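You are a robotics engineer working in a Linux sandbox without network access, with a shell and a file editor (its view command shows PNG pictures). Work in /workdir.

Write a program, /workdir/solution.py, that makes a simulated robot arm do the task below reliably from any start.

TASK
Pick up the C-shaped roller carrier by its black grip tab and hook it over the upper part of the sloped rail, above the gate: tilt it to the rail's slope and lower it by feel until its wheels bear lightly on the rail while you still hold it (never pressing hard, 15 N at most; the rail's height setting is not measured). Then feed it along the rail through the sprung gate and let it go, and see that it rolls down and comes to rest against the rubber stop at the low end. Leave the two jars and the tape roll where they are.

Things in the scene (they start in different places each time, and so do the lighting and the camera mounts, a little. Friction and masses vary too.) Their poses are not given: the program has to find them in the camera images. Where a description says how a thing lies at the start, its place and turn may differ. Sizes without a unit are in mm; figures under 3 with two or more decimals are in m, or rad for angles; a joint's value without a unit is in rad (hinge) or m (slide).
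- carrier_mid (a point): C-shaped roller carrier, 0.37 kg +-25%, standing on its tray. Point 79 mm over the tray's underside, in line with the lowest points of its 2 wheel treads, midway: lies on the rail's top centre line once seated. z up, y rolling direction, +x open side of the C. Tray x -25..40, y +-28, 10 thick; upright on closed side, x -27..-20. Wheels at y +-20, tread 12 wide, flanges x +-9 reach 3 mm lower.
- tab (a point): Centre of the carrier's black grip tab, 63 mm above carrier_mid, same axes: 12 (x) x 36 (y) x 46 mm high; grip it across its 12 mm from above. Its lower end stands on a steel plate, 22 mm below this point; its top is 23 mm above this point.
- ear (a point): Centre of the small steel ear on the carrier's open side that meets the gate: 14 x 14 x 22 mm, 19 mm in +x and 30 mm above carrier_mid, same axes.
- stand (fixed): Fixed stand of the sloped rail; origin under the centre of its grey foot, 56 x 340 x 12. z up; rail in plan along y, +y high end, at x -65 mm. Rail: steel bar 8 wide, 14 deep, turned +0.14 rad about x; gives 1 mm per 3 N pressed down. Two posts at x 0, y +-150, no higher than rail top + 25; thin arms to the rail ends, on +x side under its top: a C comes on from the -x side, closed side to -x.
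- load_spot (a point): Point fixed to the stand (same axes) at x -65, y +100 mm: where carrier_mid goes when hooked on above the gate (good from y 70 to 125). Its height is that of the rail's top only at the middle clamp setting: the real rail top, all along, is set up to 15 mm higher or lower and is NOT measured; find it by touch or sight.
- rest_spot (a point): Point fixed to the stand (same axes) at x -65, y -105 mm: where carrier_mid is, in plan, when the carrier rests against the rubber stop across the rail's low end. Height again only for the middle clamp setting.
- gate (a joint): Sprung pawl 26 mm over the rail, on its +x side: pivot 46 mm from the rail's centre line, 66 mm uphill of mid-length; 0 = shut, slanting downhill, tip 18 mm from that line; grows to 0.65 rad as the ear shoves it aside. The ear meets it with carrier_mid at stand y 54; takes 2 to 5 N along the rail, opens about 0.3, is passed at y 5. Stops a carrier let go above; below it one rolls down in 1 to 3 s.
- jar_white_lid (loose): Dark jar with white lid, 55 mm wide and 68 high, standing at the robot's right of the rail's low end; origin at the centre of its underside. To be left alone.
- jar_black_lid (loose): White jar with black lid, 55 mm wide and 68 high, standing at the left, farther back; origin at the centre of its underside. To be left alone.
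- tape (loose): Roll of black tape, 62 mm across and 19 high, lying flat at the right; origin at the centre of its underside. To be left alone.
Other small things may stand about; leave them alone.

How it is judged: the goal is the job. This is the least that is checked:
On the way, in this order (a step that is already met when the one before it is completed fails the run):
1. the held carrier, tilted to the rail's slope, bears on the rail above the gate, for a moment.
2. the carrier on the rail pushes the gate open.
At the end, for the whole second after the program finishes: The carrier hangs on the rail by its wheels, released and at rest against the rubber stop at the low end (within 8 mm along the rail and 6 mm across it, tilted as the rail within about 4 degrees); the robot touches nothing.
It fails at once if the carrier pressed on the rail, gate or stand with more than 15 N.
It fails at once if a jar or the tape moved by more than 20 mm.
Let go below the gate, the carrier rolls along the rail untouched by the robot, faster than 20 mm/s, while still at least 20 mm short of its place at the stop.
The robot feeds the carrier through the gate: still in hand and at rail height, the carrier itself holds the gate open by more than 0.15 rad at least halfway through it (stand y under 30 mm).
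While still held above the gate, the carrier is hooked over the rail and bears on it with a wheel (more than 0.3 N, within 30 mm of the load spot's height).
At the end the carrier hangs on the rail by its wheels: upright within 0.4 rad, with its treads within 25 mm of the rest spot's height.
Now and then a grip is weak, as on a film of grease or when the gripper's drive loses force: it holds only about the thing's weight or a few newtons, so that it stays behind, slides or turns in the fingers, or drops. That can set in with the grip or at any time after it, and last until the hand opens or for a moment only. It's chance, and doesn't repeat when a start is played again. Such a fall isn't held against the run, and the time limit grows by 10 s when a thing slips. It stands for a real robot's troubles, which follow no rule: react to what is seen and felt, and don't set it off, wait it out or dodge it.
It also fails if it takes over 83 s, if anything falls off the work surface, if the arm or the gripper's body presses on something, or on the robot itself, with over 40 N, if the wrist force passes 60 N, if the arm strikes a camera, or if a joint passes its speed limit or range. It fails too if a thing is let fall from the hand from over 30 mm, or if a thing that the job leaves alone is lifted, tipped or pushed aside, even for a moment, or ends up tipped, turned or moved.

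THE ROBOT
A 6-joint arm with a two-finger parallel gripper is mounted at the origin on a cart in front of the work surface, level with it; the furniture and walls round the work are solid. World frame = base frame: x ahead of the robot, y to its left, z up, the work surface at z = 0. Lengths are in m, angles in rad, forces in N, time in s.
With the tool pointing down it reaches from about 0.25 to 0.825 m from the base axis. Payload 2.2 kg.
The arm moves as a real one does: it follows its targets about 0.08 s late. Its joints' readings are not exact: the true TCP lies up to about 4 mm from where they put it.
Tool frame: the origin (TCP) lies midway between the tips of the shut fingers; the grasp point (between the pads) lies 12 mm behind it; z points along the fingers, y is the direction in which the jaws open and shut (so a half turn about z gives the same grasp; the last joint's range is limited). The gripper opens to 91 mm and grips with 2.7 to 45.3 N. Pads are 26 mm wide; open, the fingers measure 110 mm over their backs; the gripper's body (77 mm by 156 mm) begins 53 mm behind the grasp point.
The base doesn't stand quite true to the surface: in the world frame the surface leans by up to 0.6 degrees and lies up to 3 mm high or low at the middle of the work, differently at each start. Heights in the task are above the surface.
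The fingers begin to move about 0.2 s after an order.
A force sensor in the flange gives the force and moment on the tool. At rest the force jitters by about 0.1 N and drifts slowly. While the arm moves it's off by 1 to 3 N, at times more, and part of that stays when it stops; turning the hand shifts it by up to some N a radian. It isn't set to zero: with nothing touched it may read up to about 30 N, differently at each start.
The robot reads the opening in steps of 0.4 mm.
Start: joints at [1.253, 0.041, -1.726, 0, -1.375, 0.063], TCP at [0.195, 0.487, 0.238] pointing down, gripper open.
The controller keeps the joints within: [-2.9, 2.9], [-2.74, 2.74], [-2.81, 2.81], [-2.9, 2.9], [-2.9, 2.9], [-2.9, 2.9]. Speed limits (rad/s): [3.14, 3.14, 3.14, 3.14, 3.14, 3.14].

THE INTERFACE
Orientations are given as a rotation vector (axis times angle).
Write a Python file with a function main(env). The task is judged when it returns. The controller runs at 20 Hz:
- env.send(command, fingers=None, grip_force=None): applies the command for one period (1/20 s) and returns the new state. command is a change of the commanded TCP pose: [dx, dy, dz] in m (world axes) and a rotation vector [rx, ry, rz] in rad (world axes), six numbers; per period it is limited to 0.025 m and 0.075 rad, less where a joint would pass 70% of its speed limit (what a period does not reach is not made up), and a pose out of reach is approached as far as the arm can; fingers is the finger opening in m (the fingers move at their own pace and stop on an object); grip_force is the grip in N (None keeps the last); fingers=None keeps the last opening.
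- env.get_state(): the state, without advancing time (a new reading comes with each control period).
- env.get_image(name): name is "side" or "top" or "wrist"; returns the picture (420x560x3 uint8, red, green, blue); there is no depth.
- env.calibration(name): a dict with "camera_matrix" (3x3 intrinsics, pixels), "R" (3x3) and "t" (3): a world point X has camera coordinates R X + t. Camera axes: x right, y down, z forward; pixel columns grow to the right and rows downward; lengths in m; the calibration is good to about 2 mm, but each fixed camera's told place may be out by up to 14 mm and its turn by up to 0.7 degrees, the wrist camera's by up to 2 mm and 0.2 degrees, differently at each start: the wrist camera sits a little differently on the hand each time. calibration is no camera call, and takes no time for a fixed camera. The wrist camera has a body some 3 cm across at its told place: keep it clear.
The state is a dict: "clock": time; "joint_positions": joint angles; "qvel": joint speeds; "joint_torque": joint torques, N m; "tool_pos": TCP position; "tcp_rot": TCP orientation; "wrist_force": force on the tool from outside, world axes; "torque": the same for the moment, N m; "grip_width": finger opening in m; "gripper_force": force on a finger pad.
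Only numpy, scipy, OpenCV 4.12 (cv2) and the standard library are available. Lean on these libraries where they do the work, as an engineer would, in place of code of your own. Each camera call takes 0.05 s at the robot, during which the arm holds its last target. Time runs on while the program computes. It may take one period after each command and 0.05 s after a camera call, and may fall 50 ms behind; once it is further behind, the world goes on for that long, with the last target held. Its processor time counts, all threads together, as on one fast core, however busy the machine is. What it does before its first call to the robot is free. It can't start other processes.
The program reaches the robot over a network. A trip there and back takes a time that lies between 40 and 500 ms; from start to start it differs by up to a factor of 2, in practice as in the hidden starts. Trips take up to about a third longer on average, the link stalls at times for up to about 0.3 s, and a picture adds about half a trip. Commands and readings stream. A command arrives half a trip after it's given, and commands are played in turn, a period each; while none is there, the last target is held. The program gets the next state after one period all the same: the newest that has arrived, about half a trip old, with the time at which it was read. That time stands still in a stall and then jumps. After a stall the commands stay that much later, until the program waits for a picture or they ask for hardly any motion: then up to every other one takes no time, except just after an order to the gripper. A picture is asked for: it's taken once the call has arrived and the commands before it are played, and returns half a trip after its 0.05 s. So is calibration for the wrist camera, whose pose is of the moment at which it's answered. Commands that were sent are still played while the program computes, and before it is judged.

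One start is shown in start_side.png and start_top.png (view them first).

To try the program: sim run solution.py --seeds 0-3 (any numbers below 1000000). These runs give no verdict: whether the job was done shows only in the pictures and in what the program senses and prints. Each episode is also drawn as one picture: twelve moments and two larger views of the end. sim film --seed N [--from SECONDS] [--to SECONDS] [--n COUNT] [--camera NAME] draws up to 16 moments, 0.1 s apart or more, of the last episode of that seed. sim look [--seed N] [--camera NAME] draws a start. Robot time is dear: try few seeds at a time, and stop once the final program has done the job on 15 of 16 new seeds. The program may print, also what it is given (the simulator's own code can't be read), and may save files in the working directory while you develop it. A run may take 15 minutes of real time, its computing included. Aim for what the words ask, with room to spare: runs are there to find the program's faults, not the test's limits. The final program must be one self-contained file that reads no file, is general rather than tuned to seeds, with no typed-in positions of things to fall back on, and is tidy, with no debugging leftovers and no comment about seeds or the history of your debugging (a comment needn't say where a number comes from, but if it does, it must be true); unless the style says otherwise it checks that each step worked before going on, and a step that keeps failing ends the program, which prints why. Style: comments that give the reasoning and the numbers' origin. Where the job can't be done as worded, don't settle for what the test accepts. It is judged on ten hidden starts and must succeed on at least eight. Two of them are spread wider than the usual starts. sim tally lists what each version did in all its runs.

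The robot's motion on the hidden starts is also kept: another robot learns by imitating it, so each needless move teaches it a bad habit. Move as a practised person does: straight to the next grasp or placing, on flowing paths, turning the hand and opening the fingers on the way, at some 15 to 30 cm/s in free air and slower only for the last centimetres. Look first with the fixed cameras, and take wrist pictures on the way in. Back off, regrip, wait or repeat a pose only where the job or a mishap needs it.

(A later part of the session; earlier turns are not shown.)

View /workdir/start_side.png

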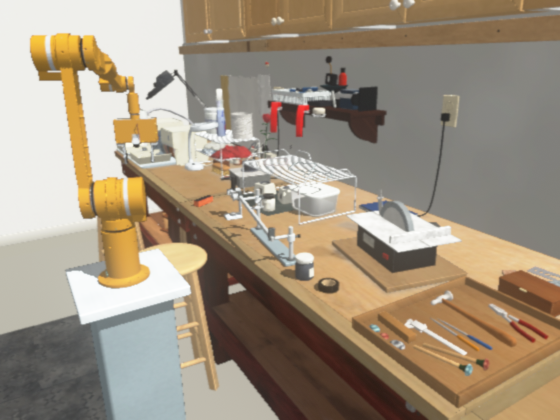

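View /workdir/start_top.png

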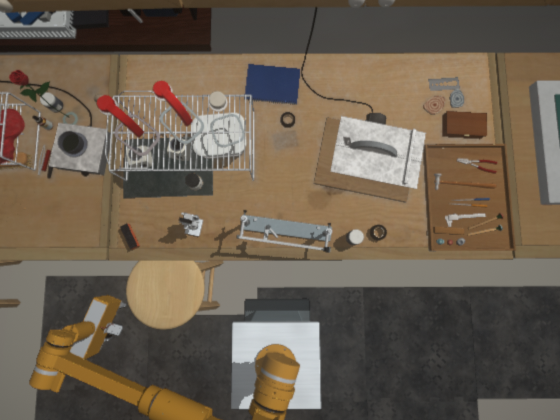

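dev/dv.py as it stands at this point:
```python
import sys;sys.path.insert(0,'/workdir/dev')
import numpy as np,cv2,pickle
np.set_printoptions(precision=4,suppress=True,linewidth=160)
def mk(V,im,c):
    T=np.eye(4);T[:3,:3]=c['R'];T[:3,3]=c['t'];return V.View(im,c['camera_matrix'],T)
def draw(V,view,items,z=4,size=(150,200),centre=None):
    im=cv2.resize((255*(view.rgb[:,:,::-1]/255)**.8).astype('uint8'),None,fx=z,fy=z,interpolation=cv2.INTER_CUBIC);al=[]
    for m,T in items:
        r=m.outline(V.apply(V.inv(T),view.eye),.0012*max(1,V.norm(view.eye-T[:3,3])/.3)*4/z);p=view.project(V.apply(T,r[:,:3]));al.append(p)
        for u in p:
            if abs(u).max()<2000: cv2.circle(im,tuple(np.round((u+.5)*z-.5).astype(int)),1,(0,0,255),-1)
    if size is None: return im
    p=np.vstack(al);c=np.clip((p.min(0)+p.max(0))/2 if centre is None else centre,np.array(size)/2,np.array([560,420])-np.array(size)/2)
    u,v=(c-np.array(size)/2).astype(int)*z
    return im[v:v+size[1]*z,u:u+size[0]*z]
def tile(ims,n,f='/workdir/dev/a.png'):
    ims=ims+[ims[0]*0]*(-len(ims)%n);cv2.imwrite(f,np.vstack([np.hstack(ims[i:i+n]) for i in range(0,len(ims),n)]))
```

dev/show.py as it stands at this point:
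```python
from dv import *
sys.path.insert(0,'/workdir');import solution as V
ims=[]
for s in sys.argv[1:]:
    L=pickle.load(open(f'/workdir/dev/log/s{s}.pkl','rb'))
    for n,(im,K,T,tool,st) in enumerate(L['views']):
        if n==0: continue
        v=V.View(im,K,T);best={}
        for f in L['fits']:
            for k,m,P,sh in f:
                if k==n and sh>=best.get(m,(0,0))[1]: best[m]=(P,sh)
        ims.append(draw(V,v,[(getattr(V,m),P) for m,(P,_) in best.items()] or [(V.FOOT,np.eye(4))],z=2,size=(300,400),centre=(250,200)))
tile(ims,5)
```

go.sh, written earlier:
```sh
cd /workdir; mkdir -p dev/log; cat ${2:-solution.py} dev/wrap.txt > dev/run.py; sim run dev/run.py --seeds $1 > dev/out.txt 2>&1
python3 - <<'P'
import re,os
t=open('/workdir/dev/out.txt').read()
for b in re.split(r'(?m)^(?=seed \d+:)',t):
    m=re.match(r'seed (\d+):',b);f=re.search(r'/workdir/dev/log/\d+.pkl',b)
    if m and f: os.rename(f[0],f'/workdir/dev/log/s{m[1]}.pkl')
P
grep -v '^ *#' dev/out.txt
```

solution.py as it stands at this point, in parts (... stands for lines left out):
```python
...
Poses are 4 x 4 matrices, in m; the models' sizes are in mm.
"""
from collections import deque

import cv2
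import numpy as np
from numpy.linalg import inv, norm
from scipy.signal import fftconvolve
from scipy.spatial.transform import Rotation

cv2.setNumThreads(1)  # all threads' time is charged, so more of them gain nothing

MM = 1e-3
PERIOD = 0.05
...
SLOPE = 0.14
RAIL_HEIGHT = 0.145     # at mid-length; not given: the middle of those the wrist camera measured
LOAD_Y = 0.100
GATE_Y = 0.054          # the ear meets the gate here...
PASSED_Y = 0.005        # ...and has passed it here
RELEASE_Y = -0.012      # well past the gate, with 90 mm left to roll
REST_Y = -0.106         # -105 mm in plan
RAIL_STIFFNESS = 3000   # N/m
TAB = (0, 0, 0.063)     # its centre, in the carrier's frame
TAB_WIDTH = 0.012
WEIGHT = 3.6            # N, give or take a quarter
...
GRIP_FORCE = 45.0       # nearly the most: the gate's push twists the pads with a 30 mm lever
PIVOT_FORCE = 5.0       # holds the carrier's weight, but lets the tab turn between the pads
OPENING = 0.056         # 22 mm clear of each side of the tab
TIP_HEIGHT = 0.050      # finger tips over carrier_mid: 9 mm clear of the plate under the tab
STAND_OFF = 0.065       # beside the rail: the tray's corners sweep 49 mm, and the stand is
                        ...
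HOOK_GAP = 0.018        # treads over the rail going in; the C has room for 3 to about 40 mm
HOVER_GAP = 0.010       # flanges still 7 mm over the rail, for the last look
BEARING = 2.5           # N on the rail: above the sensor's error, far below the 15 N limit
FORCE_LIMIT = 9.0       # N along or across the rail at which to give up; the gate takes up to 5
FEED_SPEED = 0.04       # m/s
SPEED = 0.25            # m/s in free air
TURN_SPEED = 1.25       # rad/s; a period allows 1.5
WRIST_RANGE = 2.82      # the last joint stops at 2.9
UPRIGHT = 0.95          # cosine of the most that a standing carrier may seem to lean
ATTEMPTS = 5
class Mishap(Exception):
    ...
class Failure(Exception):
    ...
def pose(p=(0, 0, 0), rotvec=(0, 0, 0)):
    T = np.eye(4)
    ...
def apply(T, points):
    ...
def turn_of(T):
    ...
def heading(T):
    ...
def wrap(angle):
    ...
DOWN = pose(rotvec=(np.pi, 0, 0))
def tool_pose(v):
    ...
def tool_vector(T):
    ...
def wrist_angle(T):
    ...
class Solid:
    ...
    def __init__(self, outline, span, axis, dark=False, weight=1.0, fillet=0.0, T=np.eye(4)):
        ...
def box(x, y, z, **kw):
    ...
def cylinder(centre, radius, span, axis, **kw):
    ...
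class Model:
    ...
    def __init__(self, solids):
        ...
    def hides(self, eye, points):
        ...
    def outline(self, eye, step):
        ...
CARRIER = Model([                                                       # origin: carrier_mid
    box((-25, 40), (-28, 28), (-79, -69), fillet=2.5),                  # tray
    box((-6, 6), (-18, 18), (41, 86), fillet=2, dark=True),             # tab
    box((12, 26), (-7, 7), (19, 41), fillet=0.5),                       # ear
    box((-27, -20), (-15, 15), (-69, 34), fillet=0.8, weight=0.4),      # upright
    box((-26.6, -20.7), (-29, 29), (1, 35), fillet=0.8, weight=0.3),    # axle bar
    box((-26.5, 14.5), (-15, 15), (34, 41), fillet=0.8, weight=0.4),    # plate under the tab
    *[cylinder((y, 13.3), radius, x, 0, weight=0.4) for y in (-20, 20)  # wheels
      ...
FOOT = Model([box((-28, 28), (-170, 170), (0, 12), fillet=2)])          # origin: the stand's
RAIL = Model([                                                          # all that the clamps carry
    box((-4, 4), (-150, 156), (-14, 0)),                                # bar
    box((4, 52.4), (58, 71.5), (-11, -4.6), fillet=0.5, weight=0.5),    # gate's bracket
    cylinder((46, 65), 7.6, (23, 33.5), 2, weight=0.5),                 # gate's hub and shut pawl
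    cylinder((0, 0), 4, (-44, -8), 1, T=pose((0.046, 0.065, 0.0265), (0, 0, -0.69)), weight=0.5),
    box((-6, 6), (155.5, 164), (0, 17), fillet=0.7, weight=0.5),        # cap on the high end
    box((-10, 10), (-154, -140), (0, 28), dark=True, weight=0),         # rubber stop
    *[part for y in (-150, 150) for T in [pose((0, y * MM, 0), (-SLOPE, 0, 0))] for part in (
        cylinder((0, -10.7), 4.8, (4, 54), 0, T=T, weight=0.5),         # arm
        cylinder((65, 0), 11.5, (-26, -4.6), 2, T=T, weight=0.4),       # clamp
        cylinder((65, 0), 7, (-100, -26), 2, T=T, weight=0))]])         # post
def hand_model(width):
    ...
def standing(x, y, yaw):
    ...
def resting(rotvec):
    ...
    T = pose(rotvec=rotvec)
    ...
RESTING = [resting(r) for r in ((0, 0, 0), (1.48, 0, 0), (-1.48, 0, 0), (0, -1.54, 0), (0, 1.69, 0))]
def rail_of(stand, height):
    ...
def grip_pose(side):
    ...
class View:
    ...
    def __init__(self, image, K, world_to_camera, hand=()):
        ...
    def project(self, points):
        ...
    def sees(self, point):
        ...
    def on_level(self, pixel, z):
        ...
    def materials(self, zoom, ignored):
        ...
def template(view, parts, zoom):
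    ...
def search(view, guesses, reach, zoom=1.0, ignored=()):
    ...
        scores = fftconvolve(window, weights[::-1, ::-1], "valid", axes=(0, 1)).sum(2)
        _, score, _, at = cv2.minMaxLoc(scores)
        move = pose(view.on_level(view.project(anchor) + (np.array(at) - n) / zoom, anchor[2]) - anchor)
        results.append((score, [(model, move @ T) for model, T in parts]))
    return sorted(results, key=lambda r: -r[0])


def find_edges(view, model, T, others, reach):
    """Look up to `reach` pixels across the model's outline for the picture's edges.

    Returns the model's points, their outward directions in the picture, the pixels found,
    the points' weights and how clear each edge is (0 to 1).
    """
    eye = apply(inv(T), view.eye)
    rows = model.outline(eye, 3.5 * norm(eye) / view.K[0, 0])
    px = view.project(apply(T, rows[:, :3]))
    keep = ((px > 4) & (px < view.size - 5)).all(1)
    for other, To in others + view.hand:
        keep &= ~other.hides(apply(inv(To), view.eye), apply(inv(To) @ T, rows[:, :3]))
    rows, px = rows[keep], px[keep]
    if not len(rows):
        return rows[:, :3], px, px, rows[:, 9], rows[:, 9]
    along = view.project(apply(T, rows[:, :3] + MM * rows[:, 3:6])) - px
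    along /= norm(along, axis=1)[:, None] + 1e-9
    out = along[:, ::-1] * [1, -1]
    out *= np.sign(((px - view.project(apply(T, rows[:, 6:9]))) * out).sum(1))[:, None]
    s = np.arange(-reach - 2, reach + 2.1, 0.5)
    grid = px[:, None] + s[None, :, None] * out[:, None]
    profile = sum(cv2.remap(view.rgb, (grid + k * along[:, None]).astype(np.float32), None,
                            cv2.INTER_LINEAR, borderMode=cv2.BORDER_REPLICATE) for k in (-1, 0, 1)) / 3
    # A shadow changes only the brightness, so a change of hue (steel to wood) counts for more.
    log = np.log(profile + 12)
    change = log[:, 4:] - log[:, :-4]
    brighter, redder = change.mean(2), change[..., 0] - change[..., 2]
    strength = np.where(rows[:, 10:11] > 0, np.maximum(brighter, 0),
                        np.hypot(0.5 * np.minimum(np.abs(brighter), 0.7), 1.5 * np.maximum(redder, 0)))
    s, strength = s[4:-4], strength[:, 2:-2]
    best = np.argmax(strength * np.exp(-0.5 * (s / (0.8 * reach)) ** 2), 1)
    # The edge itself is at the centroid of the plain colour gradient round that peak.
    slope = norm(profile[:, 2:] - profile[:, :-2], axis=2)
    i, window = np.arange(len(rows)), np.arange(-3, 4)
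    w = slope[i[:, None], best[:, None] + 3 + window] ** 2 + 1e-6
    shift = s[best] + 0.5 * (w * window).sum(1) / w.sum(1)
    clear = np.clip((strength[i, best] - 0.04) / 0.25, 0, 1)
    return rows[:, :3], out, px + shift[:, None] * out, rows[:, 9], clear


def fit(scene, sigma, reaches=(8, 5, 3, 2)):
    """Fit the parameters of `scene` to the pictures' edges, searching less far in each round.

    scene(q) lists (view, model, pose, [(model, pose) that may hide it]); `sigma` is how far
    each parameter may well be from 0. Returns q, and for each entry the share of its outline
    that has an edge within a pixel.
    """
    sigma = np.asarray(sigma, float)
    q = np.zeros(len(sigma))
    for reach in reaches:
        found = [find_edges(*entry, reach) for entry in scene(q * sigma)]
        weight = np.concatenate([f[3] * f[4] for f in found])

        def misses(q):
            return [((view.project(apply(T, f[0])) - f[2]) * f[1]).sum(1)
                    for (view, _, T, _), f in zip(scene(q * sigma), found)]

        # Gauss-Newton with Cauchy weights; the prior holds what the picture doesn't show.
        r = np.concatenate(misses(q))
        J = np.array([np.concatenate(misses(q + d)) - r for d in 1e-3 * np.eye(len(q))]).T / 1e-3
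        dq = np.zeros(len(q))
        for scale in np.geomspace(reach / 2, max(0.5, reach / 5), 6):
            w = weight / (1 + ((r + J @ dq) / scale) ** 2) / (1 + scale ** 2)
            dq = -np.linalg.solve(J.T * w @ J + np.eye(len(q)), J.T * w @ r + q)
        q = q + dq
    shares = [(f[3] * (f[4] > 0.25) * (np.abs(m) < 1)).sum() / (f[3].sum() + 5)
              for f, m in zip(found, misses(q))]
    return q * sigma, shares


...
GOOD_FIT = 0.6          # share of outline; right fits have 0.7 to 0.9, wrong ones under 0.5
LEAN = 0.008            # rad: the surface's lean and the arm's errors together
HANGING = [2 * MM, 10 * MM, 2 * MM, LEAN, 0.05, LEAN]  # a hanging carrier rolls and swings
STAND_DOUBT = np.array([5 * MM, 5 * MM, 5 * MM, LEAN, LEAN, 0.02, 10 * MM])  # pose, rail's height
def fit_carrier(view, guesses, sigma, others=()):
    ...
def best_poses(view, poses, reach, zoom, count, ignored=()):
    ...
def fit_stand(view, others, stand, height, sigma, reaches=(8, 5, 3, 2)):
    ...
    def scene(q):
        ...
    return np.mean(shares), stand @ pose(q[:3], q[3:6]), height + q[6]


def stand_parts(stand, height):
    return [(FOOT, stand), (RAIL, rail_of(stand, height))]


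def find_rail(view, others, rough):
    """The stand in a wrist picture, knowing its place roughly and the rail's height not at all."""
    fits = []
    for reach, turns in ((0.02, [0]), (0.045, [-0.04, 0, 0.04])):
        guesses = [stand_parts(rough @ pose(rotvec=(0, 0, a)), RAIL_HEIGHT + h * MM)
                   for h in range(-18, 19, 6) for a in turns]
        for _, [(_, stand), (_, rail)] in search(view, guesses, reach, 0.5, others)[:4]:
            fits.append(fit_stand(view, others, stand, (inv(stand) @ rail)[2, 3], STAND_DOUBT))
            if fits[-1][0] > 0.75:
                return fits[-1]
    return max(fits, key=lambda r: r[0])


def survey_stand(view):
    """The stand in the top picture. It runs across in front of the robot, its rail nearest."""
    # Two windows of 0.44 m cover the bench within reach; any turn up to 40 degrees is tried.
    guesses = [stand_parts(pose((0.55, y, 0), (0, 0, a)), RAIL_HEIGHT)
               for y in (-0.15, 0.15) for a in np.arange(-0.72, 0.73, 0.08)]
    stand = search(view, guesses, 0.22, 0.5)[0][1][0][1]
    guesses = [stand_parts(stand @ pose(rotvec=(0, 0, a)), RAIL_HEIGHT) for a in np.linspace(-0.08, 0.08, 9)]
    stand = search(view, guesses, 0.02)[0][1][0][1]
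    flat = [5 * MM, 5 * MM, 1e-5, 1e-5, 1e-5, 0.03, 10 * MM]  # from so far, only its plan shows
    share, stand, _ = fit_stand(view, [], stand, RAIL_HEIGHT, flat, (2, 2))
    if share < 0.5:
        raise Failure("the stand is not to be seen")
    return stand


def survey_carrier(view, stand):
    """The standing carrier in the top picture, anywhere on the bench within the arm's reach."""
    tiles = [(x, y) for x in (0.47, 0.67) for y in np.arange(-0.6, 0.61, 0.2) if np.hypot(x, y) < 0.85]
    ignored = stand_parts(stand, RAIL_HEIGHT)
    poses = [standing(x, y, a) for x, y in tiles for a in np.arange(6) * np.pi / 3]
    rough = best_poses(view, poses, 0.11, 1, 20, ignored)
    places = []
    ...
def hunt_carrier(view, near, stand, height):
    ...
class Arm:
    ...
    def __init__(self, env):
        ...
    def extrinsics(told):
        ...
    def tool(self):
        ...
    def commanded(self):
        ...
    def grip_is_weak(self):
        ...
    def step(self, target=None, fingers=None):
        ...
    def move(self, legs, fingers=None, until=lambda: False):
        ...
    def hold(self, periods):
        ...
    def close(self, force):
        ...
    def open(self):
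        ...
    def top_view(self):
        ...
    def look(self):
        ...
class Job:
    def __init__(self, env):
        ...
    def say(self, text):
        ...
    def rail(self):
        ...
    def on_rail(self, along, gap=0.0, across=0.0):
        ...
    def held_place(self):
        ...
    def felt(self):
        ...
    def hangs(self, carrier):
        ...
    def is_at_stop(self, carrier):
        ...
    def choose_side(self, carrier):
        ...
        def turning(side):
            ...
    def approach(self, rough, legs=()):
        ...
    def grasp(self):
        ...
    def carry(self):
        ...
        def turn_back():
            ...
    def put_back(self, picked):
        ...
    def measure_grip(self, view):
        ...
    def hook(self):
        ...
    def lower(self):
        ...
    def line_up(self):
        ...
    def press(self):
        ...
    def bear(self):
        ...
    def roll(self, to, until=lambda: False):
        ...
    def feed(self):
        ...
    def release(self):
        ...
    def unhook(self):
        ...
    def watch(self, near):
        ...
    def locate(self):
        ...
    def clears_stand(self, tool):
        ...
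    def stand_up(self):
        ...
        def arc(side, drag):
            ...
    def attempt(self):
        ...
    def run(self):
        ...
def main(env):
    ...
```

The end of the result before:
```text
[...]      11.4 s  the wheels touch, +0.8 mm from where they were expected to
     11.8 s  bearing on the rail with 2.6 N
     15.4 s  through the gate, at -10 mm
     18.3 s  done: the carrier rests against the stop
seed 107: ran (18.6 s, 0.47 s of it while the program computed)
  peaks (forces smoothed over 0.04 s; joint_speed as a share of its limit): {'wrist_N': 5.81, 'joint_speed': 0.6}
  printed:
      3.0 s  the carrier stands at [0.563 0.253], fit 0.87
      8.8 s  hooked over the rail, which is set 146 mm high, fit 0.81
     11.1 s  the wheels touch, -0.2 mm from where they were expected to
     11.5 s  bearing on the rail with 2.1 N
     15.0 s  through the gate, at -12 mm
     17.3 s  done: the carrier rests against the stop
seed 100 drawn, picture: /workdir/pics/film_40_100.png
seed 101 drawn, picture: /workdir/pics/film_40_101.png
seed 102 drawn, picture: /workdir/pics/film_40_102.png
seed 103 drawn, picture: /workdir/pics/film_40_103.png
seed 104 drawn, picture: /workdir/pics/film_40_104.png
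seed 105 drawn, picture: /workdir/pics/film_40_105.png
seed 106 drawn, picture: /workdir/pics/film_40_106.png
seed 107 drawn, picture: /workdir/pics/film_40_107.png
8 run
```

```bash
cd /workdir; bash dev/go.sh 105; cd dev; python3 -c "
from dv import *
L=pickle.load(open('log/s105.pkl','rb'))
for f in L['fits']: print([(k,m,np.round(P[:3,3]*1e3,1),round(s,2)) for k,m,P,s in f])
"; python3 show.py 105
```

View /workdir/dev/a.png

```text
seed 105: ran (21.77 s, 0.82 s of it while the program computed)
  peaks (forces smoothed over 0.04 s; joint_speed as a share of its limit): {'wrist_N': 5.56, 'joint_speed': 0.37}
  printed:
      2.5 s  the carrier stands at [0.534 0.351], fit 0.81
      8.3 s  the rail is not to be made out under the wheels
     11.0 s  hooked over the rail, which is set 144 mm high, fit 0.80
     13.9 s  the wheels touch, -0.9 mm from where they were expected to
     14.3 s  bearing on the rail with 2.7 N
     17.9 s  through the gate, at -11 mm
     20.5 s  done: the carrier rests against the stop
    /workdir/dev/log/228656707.pkl
seed 105 drawn, picture: /workdir/pics/film_41_105.png
1 run
[(0, 'RAIL', array([481.4,  11.9, 142.3]), 0.86), (0, 'FOOT', array([546.4,  11.3,  -0. ]), 0.91)]
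[(1, 'CARRIER', array([533.7, 350.6,  76.4]), 0.81)]
[(2, 'CARRIER', array([402.3,  82.5, 181.9]), 0.76)]
[(2, 'RAIL', array([466.6,  -2.9, 154.9]), 0.6), (2, 'FOOT', array([532.5,  -2.8,   0.8]), 0.63)]
[(2, 'RAIL', array([466.5,  -2.7, 155.6]), 0.61), (2, 'FOOT', array([532.5,  -2.7,   0.7]), 0.62)]
[(2, 'RAIL', array([469.3,   1.2, 141.6]), 0.52), (2, 'FOOT', array([534. ,   1.4,  -2.7]), 0.58)]
[(2, 'RAIL', array([466.4,  -2.7, 155.8]), 0.61), (2, 'FOOT', array([532.6,  -2.7,   0.3]), 0.62)]
[(2, 'RAIL', array([466.6,  -2.9, 154.9]), 0.6), (2, 'FOOT', array([532.5,  -2.8,   0.8]), 0.63)]
[(2, 'RAIL', array([466.5,  -2.7, 155.6]), 0.61), (2, 'FOOT', array([532.5,  -2.7,   0.7]), 0.62)]
[(2, 'RAIL', array([469.5,   1.3, 140. ]), 0.51), (2, 'FOOT', array([534. ,   1.2,  -3.1]), 0.57)]
[(2, 'RAIL', array([466.7,  -2.8, 155.5]), 0.6), (2, 'FOOT', array([533. ,  -2.3,  -0.2]), 0.61)]
[(3, 'CARRIER', array([466.1,  95.7, 180.4]), 0.76)]
[(3, 'RAIL', array([467.9,  -2.8, 155. ]), 0.2), (3, 'FOOT', array([533.9,  -2.8,   0.2]), 0.57)]
[(4, 'CARRIER', array([401.6,  93.9, 187.9]), 0.72)]
[(4, 'RAIL', array([470.1,  -8. , 138.9]), 0.82), (4, 'FOOT', array([535.3,  -9.5,  -4.2]), 0.91)]
[(5, 'CARRIER', array([469.6,  90.2, 162.3]), 0.78)]
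[(5, 'RAIL', array([469.7,  -8.2, 139.8]), 0.69), (5, 'FOOT', array([534.9, -10. ,  -4.5]), 0.92)]
[(6, 'CARRIER', array([469.4, -19.3, 135.3]), 0.74)]
[(6, 'RAIL', array([469.2,  -8.5, 139.9]), 0.71), (6, 'FOOT', array([534.1, -10. ,  -3.3]), 0.96)]
[(7, 'CARRIER', array([ 468.2, -113.9,  124.5]), 0.69)]
[(7, 'CARRIER', array([ 468.2, -113.8,  124.9]), 0.68)]
[(7, 'CARRIER', array([348.5,  52.7,  78.6]), 0.22)]
[(7, 'CARRIER', array([360.3,  21.9,  29.9]), 0.07)]
[(7, 'CARRIER', array([348. ,  52.8,  77.7]), 0.24)]
[(7, 'CARRIER', array([350.5,  52.4,  76.6]), 0.17)]
[(7, 'CARRIER', array([348.4,  12.3,  21.5]), 0.09)]
[(7, 'CARRIER', array([360.1,  20.2,  30.2]), 0.1)]
[(8, 'CARRIER', array([ 468.1, -114.1,  123.5]), 0.75)]
```

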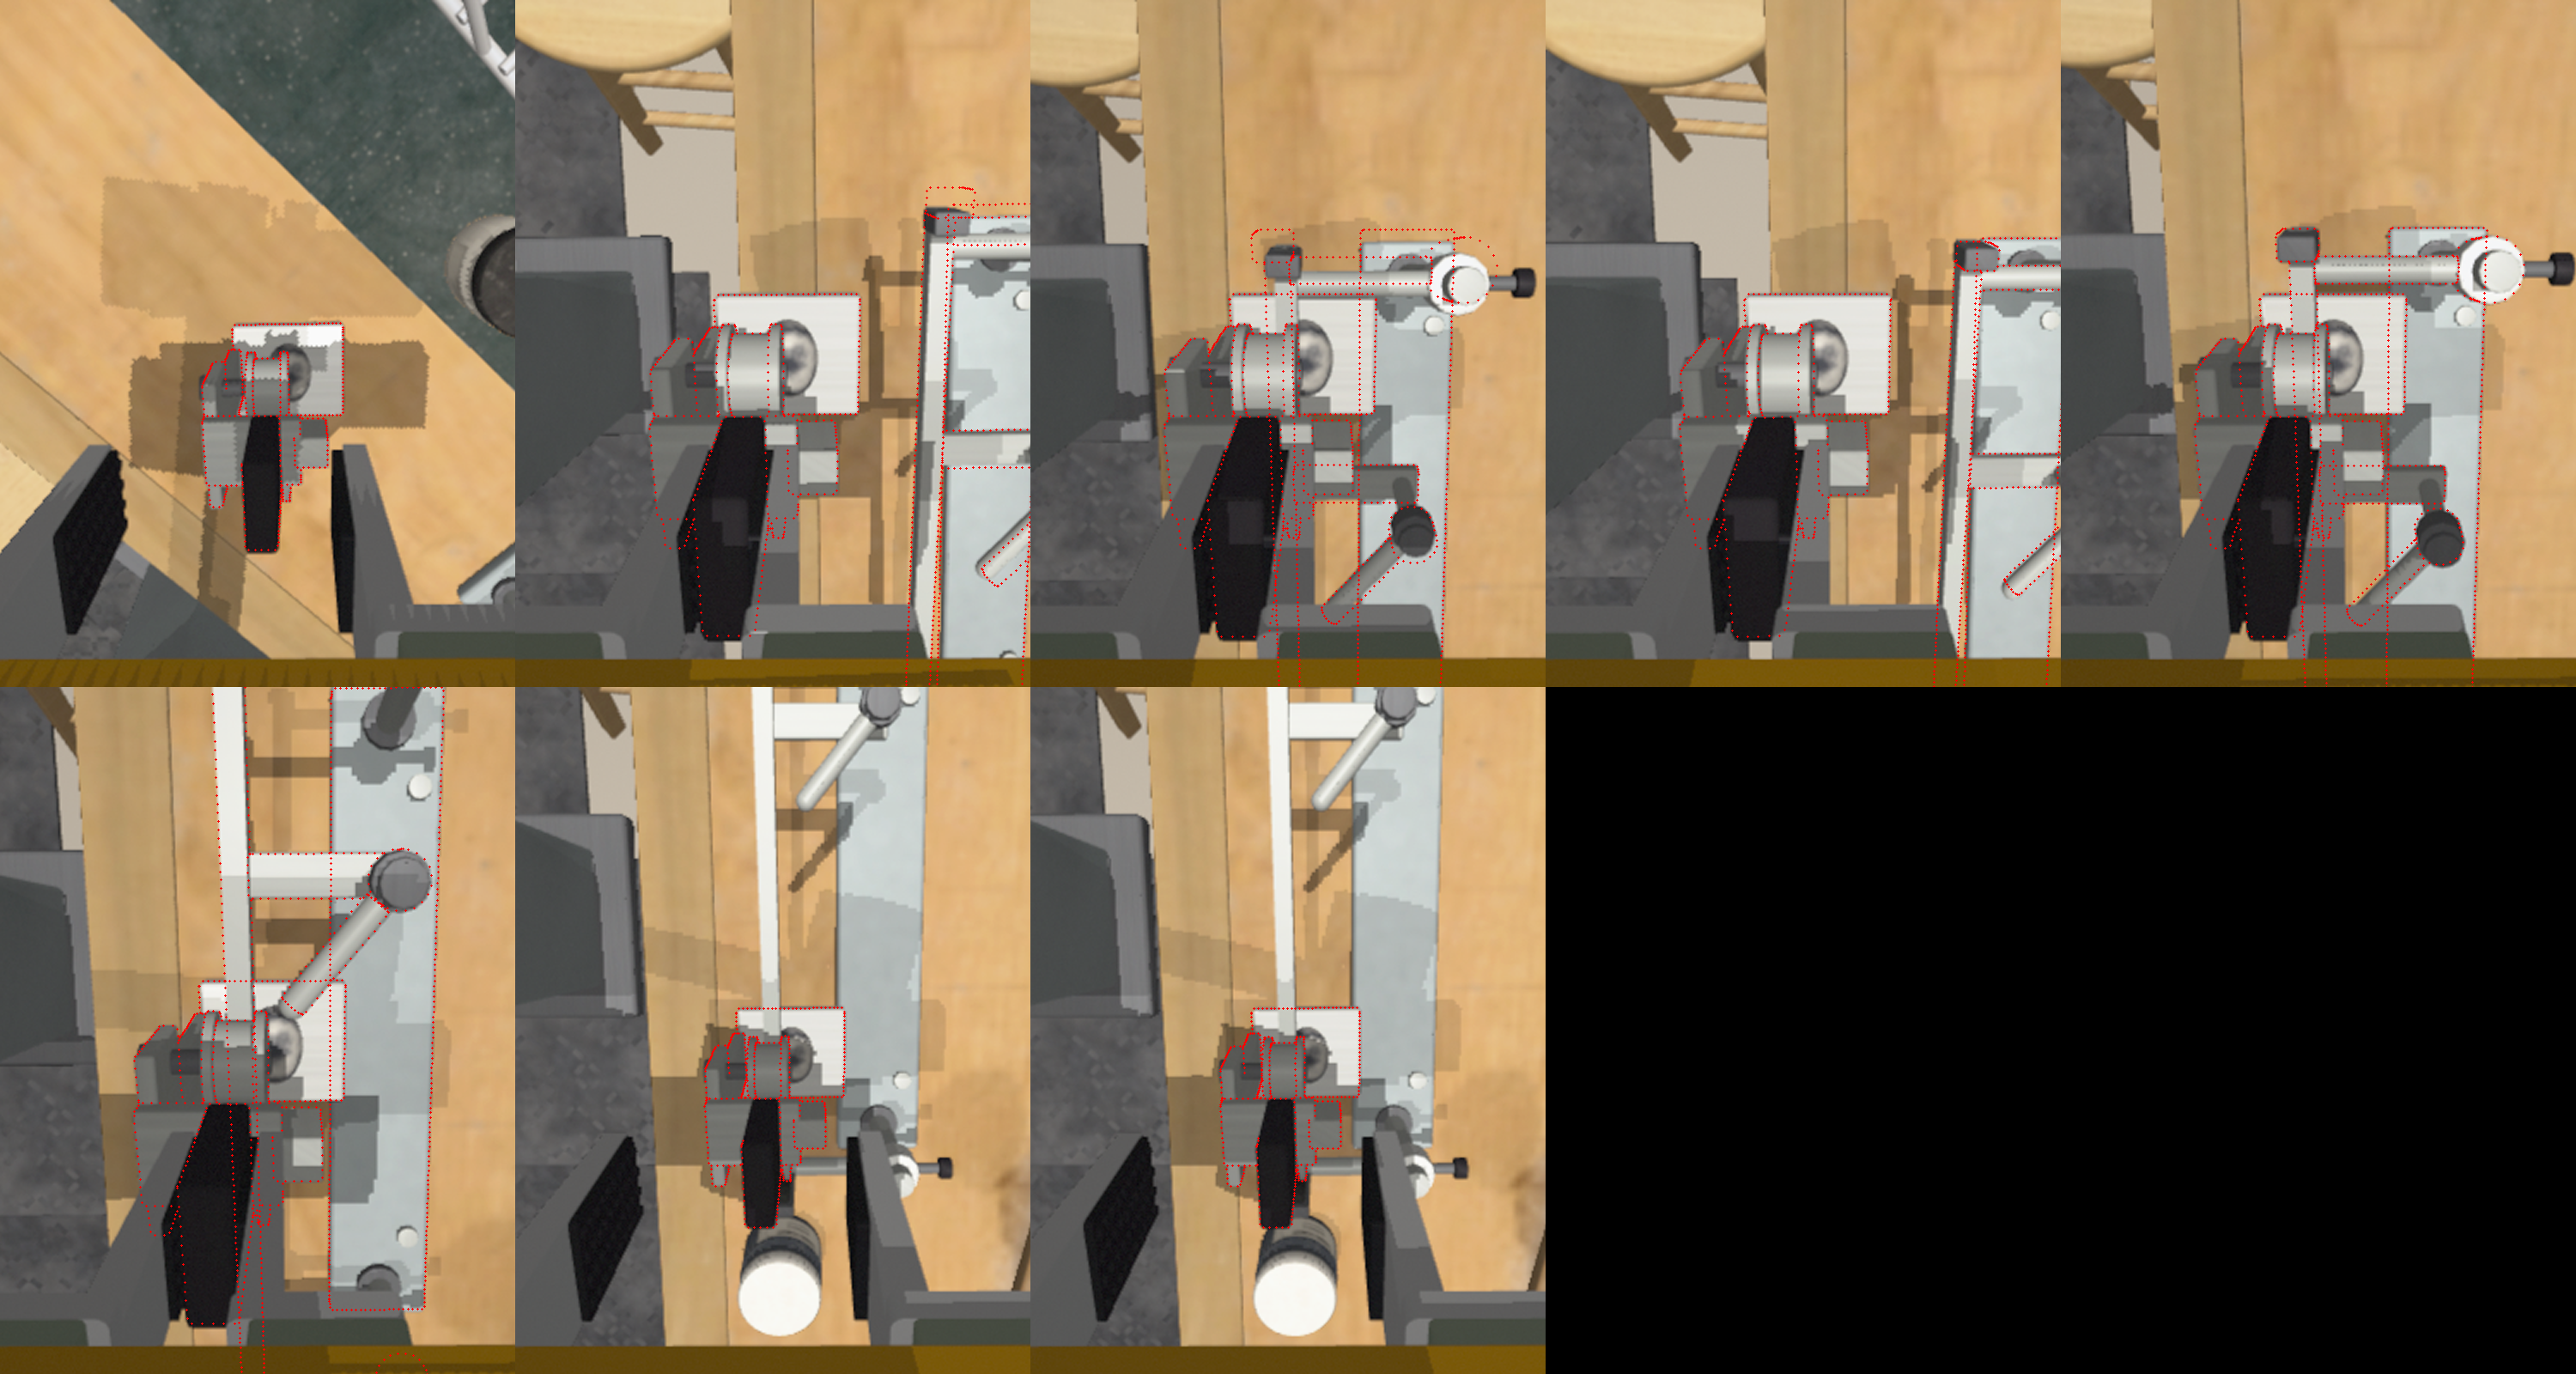

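```bash
cd /workdir; cp solution.py dev/old.py; python3 - <<'E'
s=open('solution.py').read()
def R(a,b):
    global s
    assert a in s,a
    s=s.replace(a,b)
a=s.index("def find_edges(");b=s.index("def fit(scene")
s=s[:a]+'''class Outline:
    """A model's visible outline in a picture, with the picture sampled `reach` pixels across it.

    Per point: its place on the model, its pixel, the outward direction and its weight; and
    for each of the `offsets` outward, the `strength` of an edge there.
    """

    def __init__(self, view, model, T, others, reach):
        eye = apply(inv(T), view.eye)
        rows = model.outline(eye, 3.5 * norm(eye) / view.K[0, 0])
        px = view.project(apply(T, rows[:, :3]))
        keep = ((px > 4) & (px < view.size - 5)).all(1)
        for other, To in others + view.hand:
            keep &= ~other.hides(apply(inv(To), view.eye), apply(inv(To) @ T, rows[:, :3]))
        if not keep.any():  # out of sight: one point stands in, and counts for nothing
            keep[0], rows[0, 9] = True, 0
        rows, px = rows[keep], px[keep]
        along = view.project(apply(T, rows[:, :3] + MM * rows[:, 3:6])) - px
        along /= norm(along, axis=1)[:, None] + 1e-9
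        out = along[:, ::-1] * [1, -1]
        out *= np.sign(((px - view.project(apply(T, rows[:, 6:9]))) * out).sum(1))[:, None]
        self.view, self.points, self.pixels, self.out, self.weight = view, rows[:, :3], px, out, rows[:, 9]

        s = np.arange(-reach - 2, reach + 2.1, 0.5)
        grid = px[:, None] + s[None, :, None] * out[:, None]
        self.colour = sum(cv2.remap(view.rgb, (grid + k * along[:, None]).astype(np.float32), None,
                                    cv2.INTER_LINEAR, borderMode=cv2.BORDER_REPLICATE) for k in (-1, 0, 1)) / 3
        # A shadow changes only the brightness, so a change of hue (steel to wood) counts for more.
        log = np.log(self.colour + 12)
        change = log[:, 6:-2] - log[:, 2:-6]
        brighter, redder = change.mean(2), change[..., 0] - change[..., 2]
        self.offsets = s[4:-4]
        self.strength = np.where(rows[:, 10:11] > 0, np.maximum(brighter, 0),
                                 np.hypot(0.5 * np.minimum(np.abs(brighter), 0.7), 1.5 * np.maximum(redder, 0)))

    def moved(self, T):
        """How many pixels outward each point goes if the model is at T instead."""
        return ((self.view.project(apply(T, self.points)) - self.pixels) * self.out).sum(1)

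    def edges(self):
        """Each point's likeliest edge, strong and near: its offset, and how clear it is (0 to 1)."""
        nearness = np.exp(-0.5 * (self.offsets / (0.8 * self.offsets[-1])) ** 2)
        best = np.argmax(self.strength * nearness, 1)
        # The edge itself is at the centroid of the plain colour gradient round that peak.
        slope = norm(self.colour[:, 2:] - self.colour[:, :-2], axis=2)
        i, window = np.arange(len(best)), np.arange(-3, 4)
        w = slope[i[:, None], best[:, None] + 3 + window] ** 2 + 1e-6
        offset = self.offsets[best] + 0.5 * (w * window).sum(1) / w.sum(1)
        return offset, np.clip((self.strength[i, best] - 0.04) / 0.25, 0, 1)


'''+s[b:]
R('''        found = [find_edges(*entry, reach) for entry in scene(q * sigma)]
        weight = np.concatenate([f[3] * f[4] for f in found])

        def misses(q):
            return [((view.project(apply(T, f[0])) - f[2]) * f[1]).sum(1)
                    for (view, _, T, _), f in zip(scene(q * sigma), found)]
''','''        outlines = [Outline(*entry, reach) for entry in scene(q * sigma)]
        offsets, clearness = zip(*(outline.edges() for outline in outlines))
        weight = np.concatenate([outline.weight * clear for outline, clear in zip(outlines, clearness)])

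        def misses(q):
            return [outline.moved(T) - offset
                    for (_, _, T, _), outline, offset in zip(scene(q * sigma), outlines, offsets)]
''')
R('''    shares = [(f[3] * (f[4] > 0.25) * (np.abs(m) < 1)).sum() / (f[3].sum() + 5)
              for f, m in zip(found, misses(q))]
''','''    shares = [outline.weight[(clear > 0.25) & (np.abs(miss) < 1)].sum() / (outline.weight.sum() + 5)
              for outline, clear, miss in zip(outlines, clearness, misses(q))]
''')
a=s.index("def find_rail(");b=s.index("def survey_stand")
s=s[:a]+'''def find_rail(view, others, rough):
    """The stand in a wrist picture, from its place to within 18 mm: (share, stand, height).

    Its many parallel edges can lead a fit astray, so every shift and every height of the rail
    is first scored by the edges that it would land on, and the fits start from the peaks.
    """
    axes = [np.arange(-18, 19, 1.5) * MM] * 2 + [np.arange(-24, 25, 3) * MM]
    grid = np.stack(np.meshgrid(*axes, indexing="ij"), -1)

    def parts(q):
        return stand_parts(rough @ pose((q[0], q[1], 0)), RAIL_HEIGHT + q[2])

    scores, reach = 0, 48
    for k, (model, T) in enumerate(parts(np.zeros(3))):
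        outline = Outline(view, model, T, others, reach)
        rates = np.array([outline.moved(parts(q)[k][1]) / MM for q in MM * np.eye(3)])
        # Blurred by 1.5 pixels, for the grid's step and for the stand's small tilt and turn.
        gain = gaussian_filter1d(np.clip(outline.strength, 0, 0.4), 3, axis=1) * outline.weight[:, None]
        column = np.clip(2 * (grid @ rates + reach) + 0.5, 0, 4 * reach).astype(int)
        scores = scores + gain[np.arange(len(gain)), column].sum(-1)
    peaks = scores == maximum_filter(scores, 3)
    fits = []
    for q in grid[peaks][np.argsort(-scores[peaks])[:8]]:
        fits.append(fit_stand(view, others, parts(q)[0][1], RAIL_HEIGHT + q[2], STAND_DOUBT, (5, 3, 2, 2)))
        if fits[-1][0] > 0.78:
            break
    return max(fits, key=lambda r: r[0])


'''+s[b:]
R("from scipy.signal","from scipy.ndimage import gaussian_filter1d, maximum_filter\nfrom scipy.signal")
open('solution.py','w').write(s)
E
cd dev; cat > t3.py <<'E'
from dv import *
import glob,time
sys.path.insert(0,'/workdir');import solution as V
from solution import *
import old
rng=np.random.default_rng(0);bad=[0,0];n=0;TT=[]
for f in sorted(glob.glob('log/s*.pkl')):
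    L=pickle.load(open(f,'rb'));best={}
    for ft in L['fits']:
        for k,m,P,sh in ft:
            if sh>=best.get((k,m),(0,0))[1]: best[k,m]=(P,sh)
    for k in range(2,len(L['views'])):
        if (k,'RAIL') not in best or (k,'CARRIER') not in best or abs((inv(best[k,'RAIL'][0])@best[k,'CARRIER'][0])[0,3])<.04: continue
        im,K,T,tool,st=L['views'][k];v=View(im,K,T,[(hand_model(st['grip_width']),tool)]);o=[(CARRIER,best[k,'CARRIER'][0])]
        kk=4 if '105' in f else k;S=best[kk,'FOOT'][0];ref=apply(best[kk,'RAIL'][0],(0,.1,0));r=[]
        for j in range(10):
            g=pose((*(S[:2,3]+rng.uniform(-.013,.013,2)),0),(0,0,heading(S)+rng.uniform(-.02,.02)))
            t=time.time();sh,s2,h=find_rail(v,o,g);TT.append(time.time()-t);e=norm(apply(rail_of(s2,h),(0,.1,0))-ref)*1e3;r.append((sh,e));n+=1;bad[0]+=e>5
            if j<3:
                sh,s2,h=old.find_rail(v,o,g);bad[1]+=norm(apply(rail_of(s2,h),(0,.1,0))-ref)>.005
        r=np.array(r);print(f,k,'share %.2f..%.2f err max %.1f'%(r[:,0].min(),r[:,0].max(),r[:,1].max()),r[r[:,1]>5].ravel())
print(n,bad,np.mean(TT),np.max(TT))
E
OMP_NUM_THREADS=1 python3 t3.py
```

```text
log/s0.pkl 2 share 0.84..0.85 err max 3.9 []
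log/s1.pkl 2 share 0.81..0.82 err max 0.5 []
log/s10.pkl 2 share 0.80..0.81 err max 6.8 [0.8037 6.6134 0.8136 6.5581 0.8116 6.5631 0.8093 6.824  0.8063 6.5745 0.812  6.5909 0.8053 6.5639 0.8116 6.6411 0.8049 6.3886 0.8081 6.4284]
log/s105.pkl 2 share 0.82..0.87 err max 4.4 []
log/s105.pkl 4 share 0.83..0.87 err max 4.8 []
log/s11.pkl 2 share 0.86..0.86 err max 0.1 []
log/s12.pkl 2 share 0.82..0.87 err max 5.3 [0.845  5.184  0.847  5.0682 0.8322 5.2521]
log/s13.pkl 2 share 0.81..0.81 err max 0.1 []
log/s2.pkl 2 share 0.78..0.78 err max 1.6 []
log/s20.pkl 5 share 0.85..0.85 err max 0.1 []
log/s21.pkl 9 share 0.82..0.86 err max 5.5 [0.8193 5.5229 0.8163 5.4093 0.8266 5.4657 0.8193 5.4596 0.8174 5.5355 0.8193 5.5158]
log/s22.pkl 11 share 0.81..0.85 err max 3.5 []
log/s23.pkl 2 share 0.85..0.86 err max 0.1 []
log/s24.pkl 2 share 0.87..0.87 err max 0.1 []
log/s25.pkl 4 share 0.84..0.85 err max 1.3 []
log/s26.pkl 5 share 0.79..0.86 err max 7.0 [0.7916 6.9592 0.8008 6.2158 0.8029 6.0358]
log/s27.pkl 2 share 0.82..0.83 err max 0.1 []
log/s27.pkl 9 share 0.88..0.88 err max 0.2 []
log/s28.pkl 2 share 0.88..0.89 err max 0.3 []
log/s28.pkl 9 share 0.84..0.88 err max 1.2 []
log/s3.pkl 2 share 0.82..0.83 err max 2.3 []
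log/s4.pkl 2 share 0.80..0.84 err max 4.7 []
log/s6.pkl 2 share 0.90..0.90 err max 0.1 []
log/s7.pkl 2 share 0.78..0.79 err max 0.1 []
log/s8.pkl 2 share 0.83..0.88 err max 5.5 [0.8293 5.5131]
log/s9.pkl 2 share 0.81..0.82 err max 5.9 [0.8231 5.5898 0.8227 5.7386 0.8121 5.6576 0.8141 5.64   0.8237 5.6195 0.8141 5.6366 0.8177 5.6624 0.8161 5.6694 0.8153 5.8597]
260 [np.int64(32), np.int64(15)] 0.11941401224869948 1.0297889709472656
```

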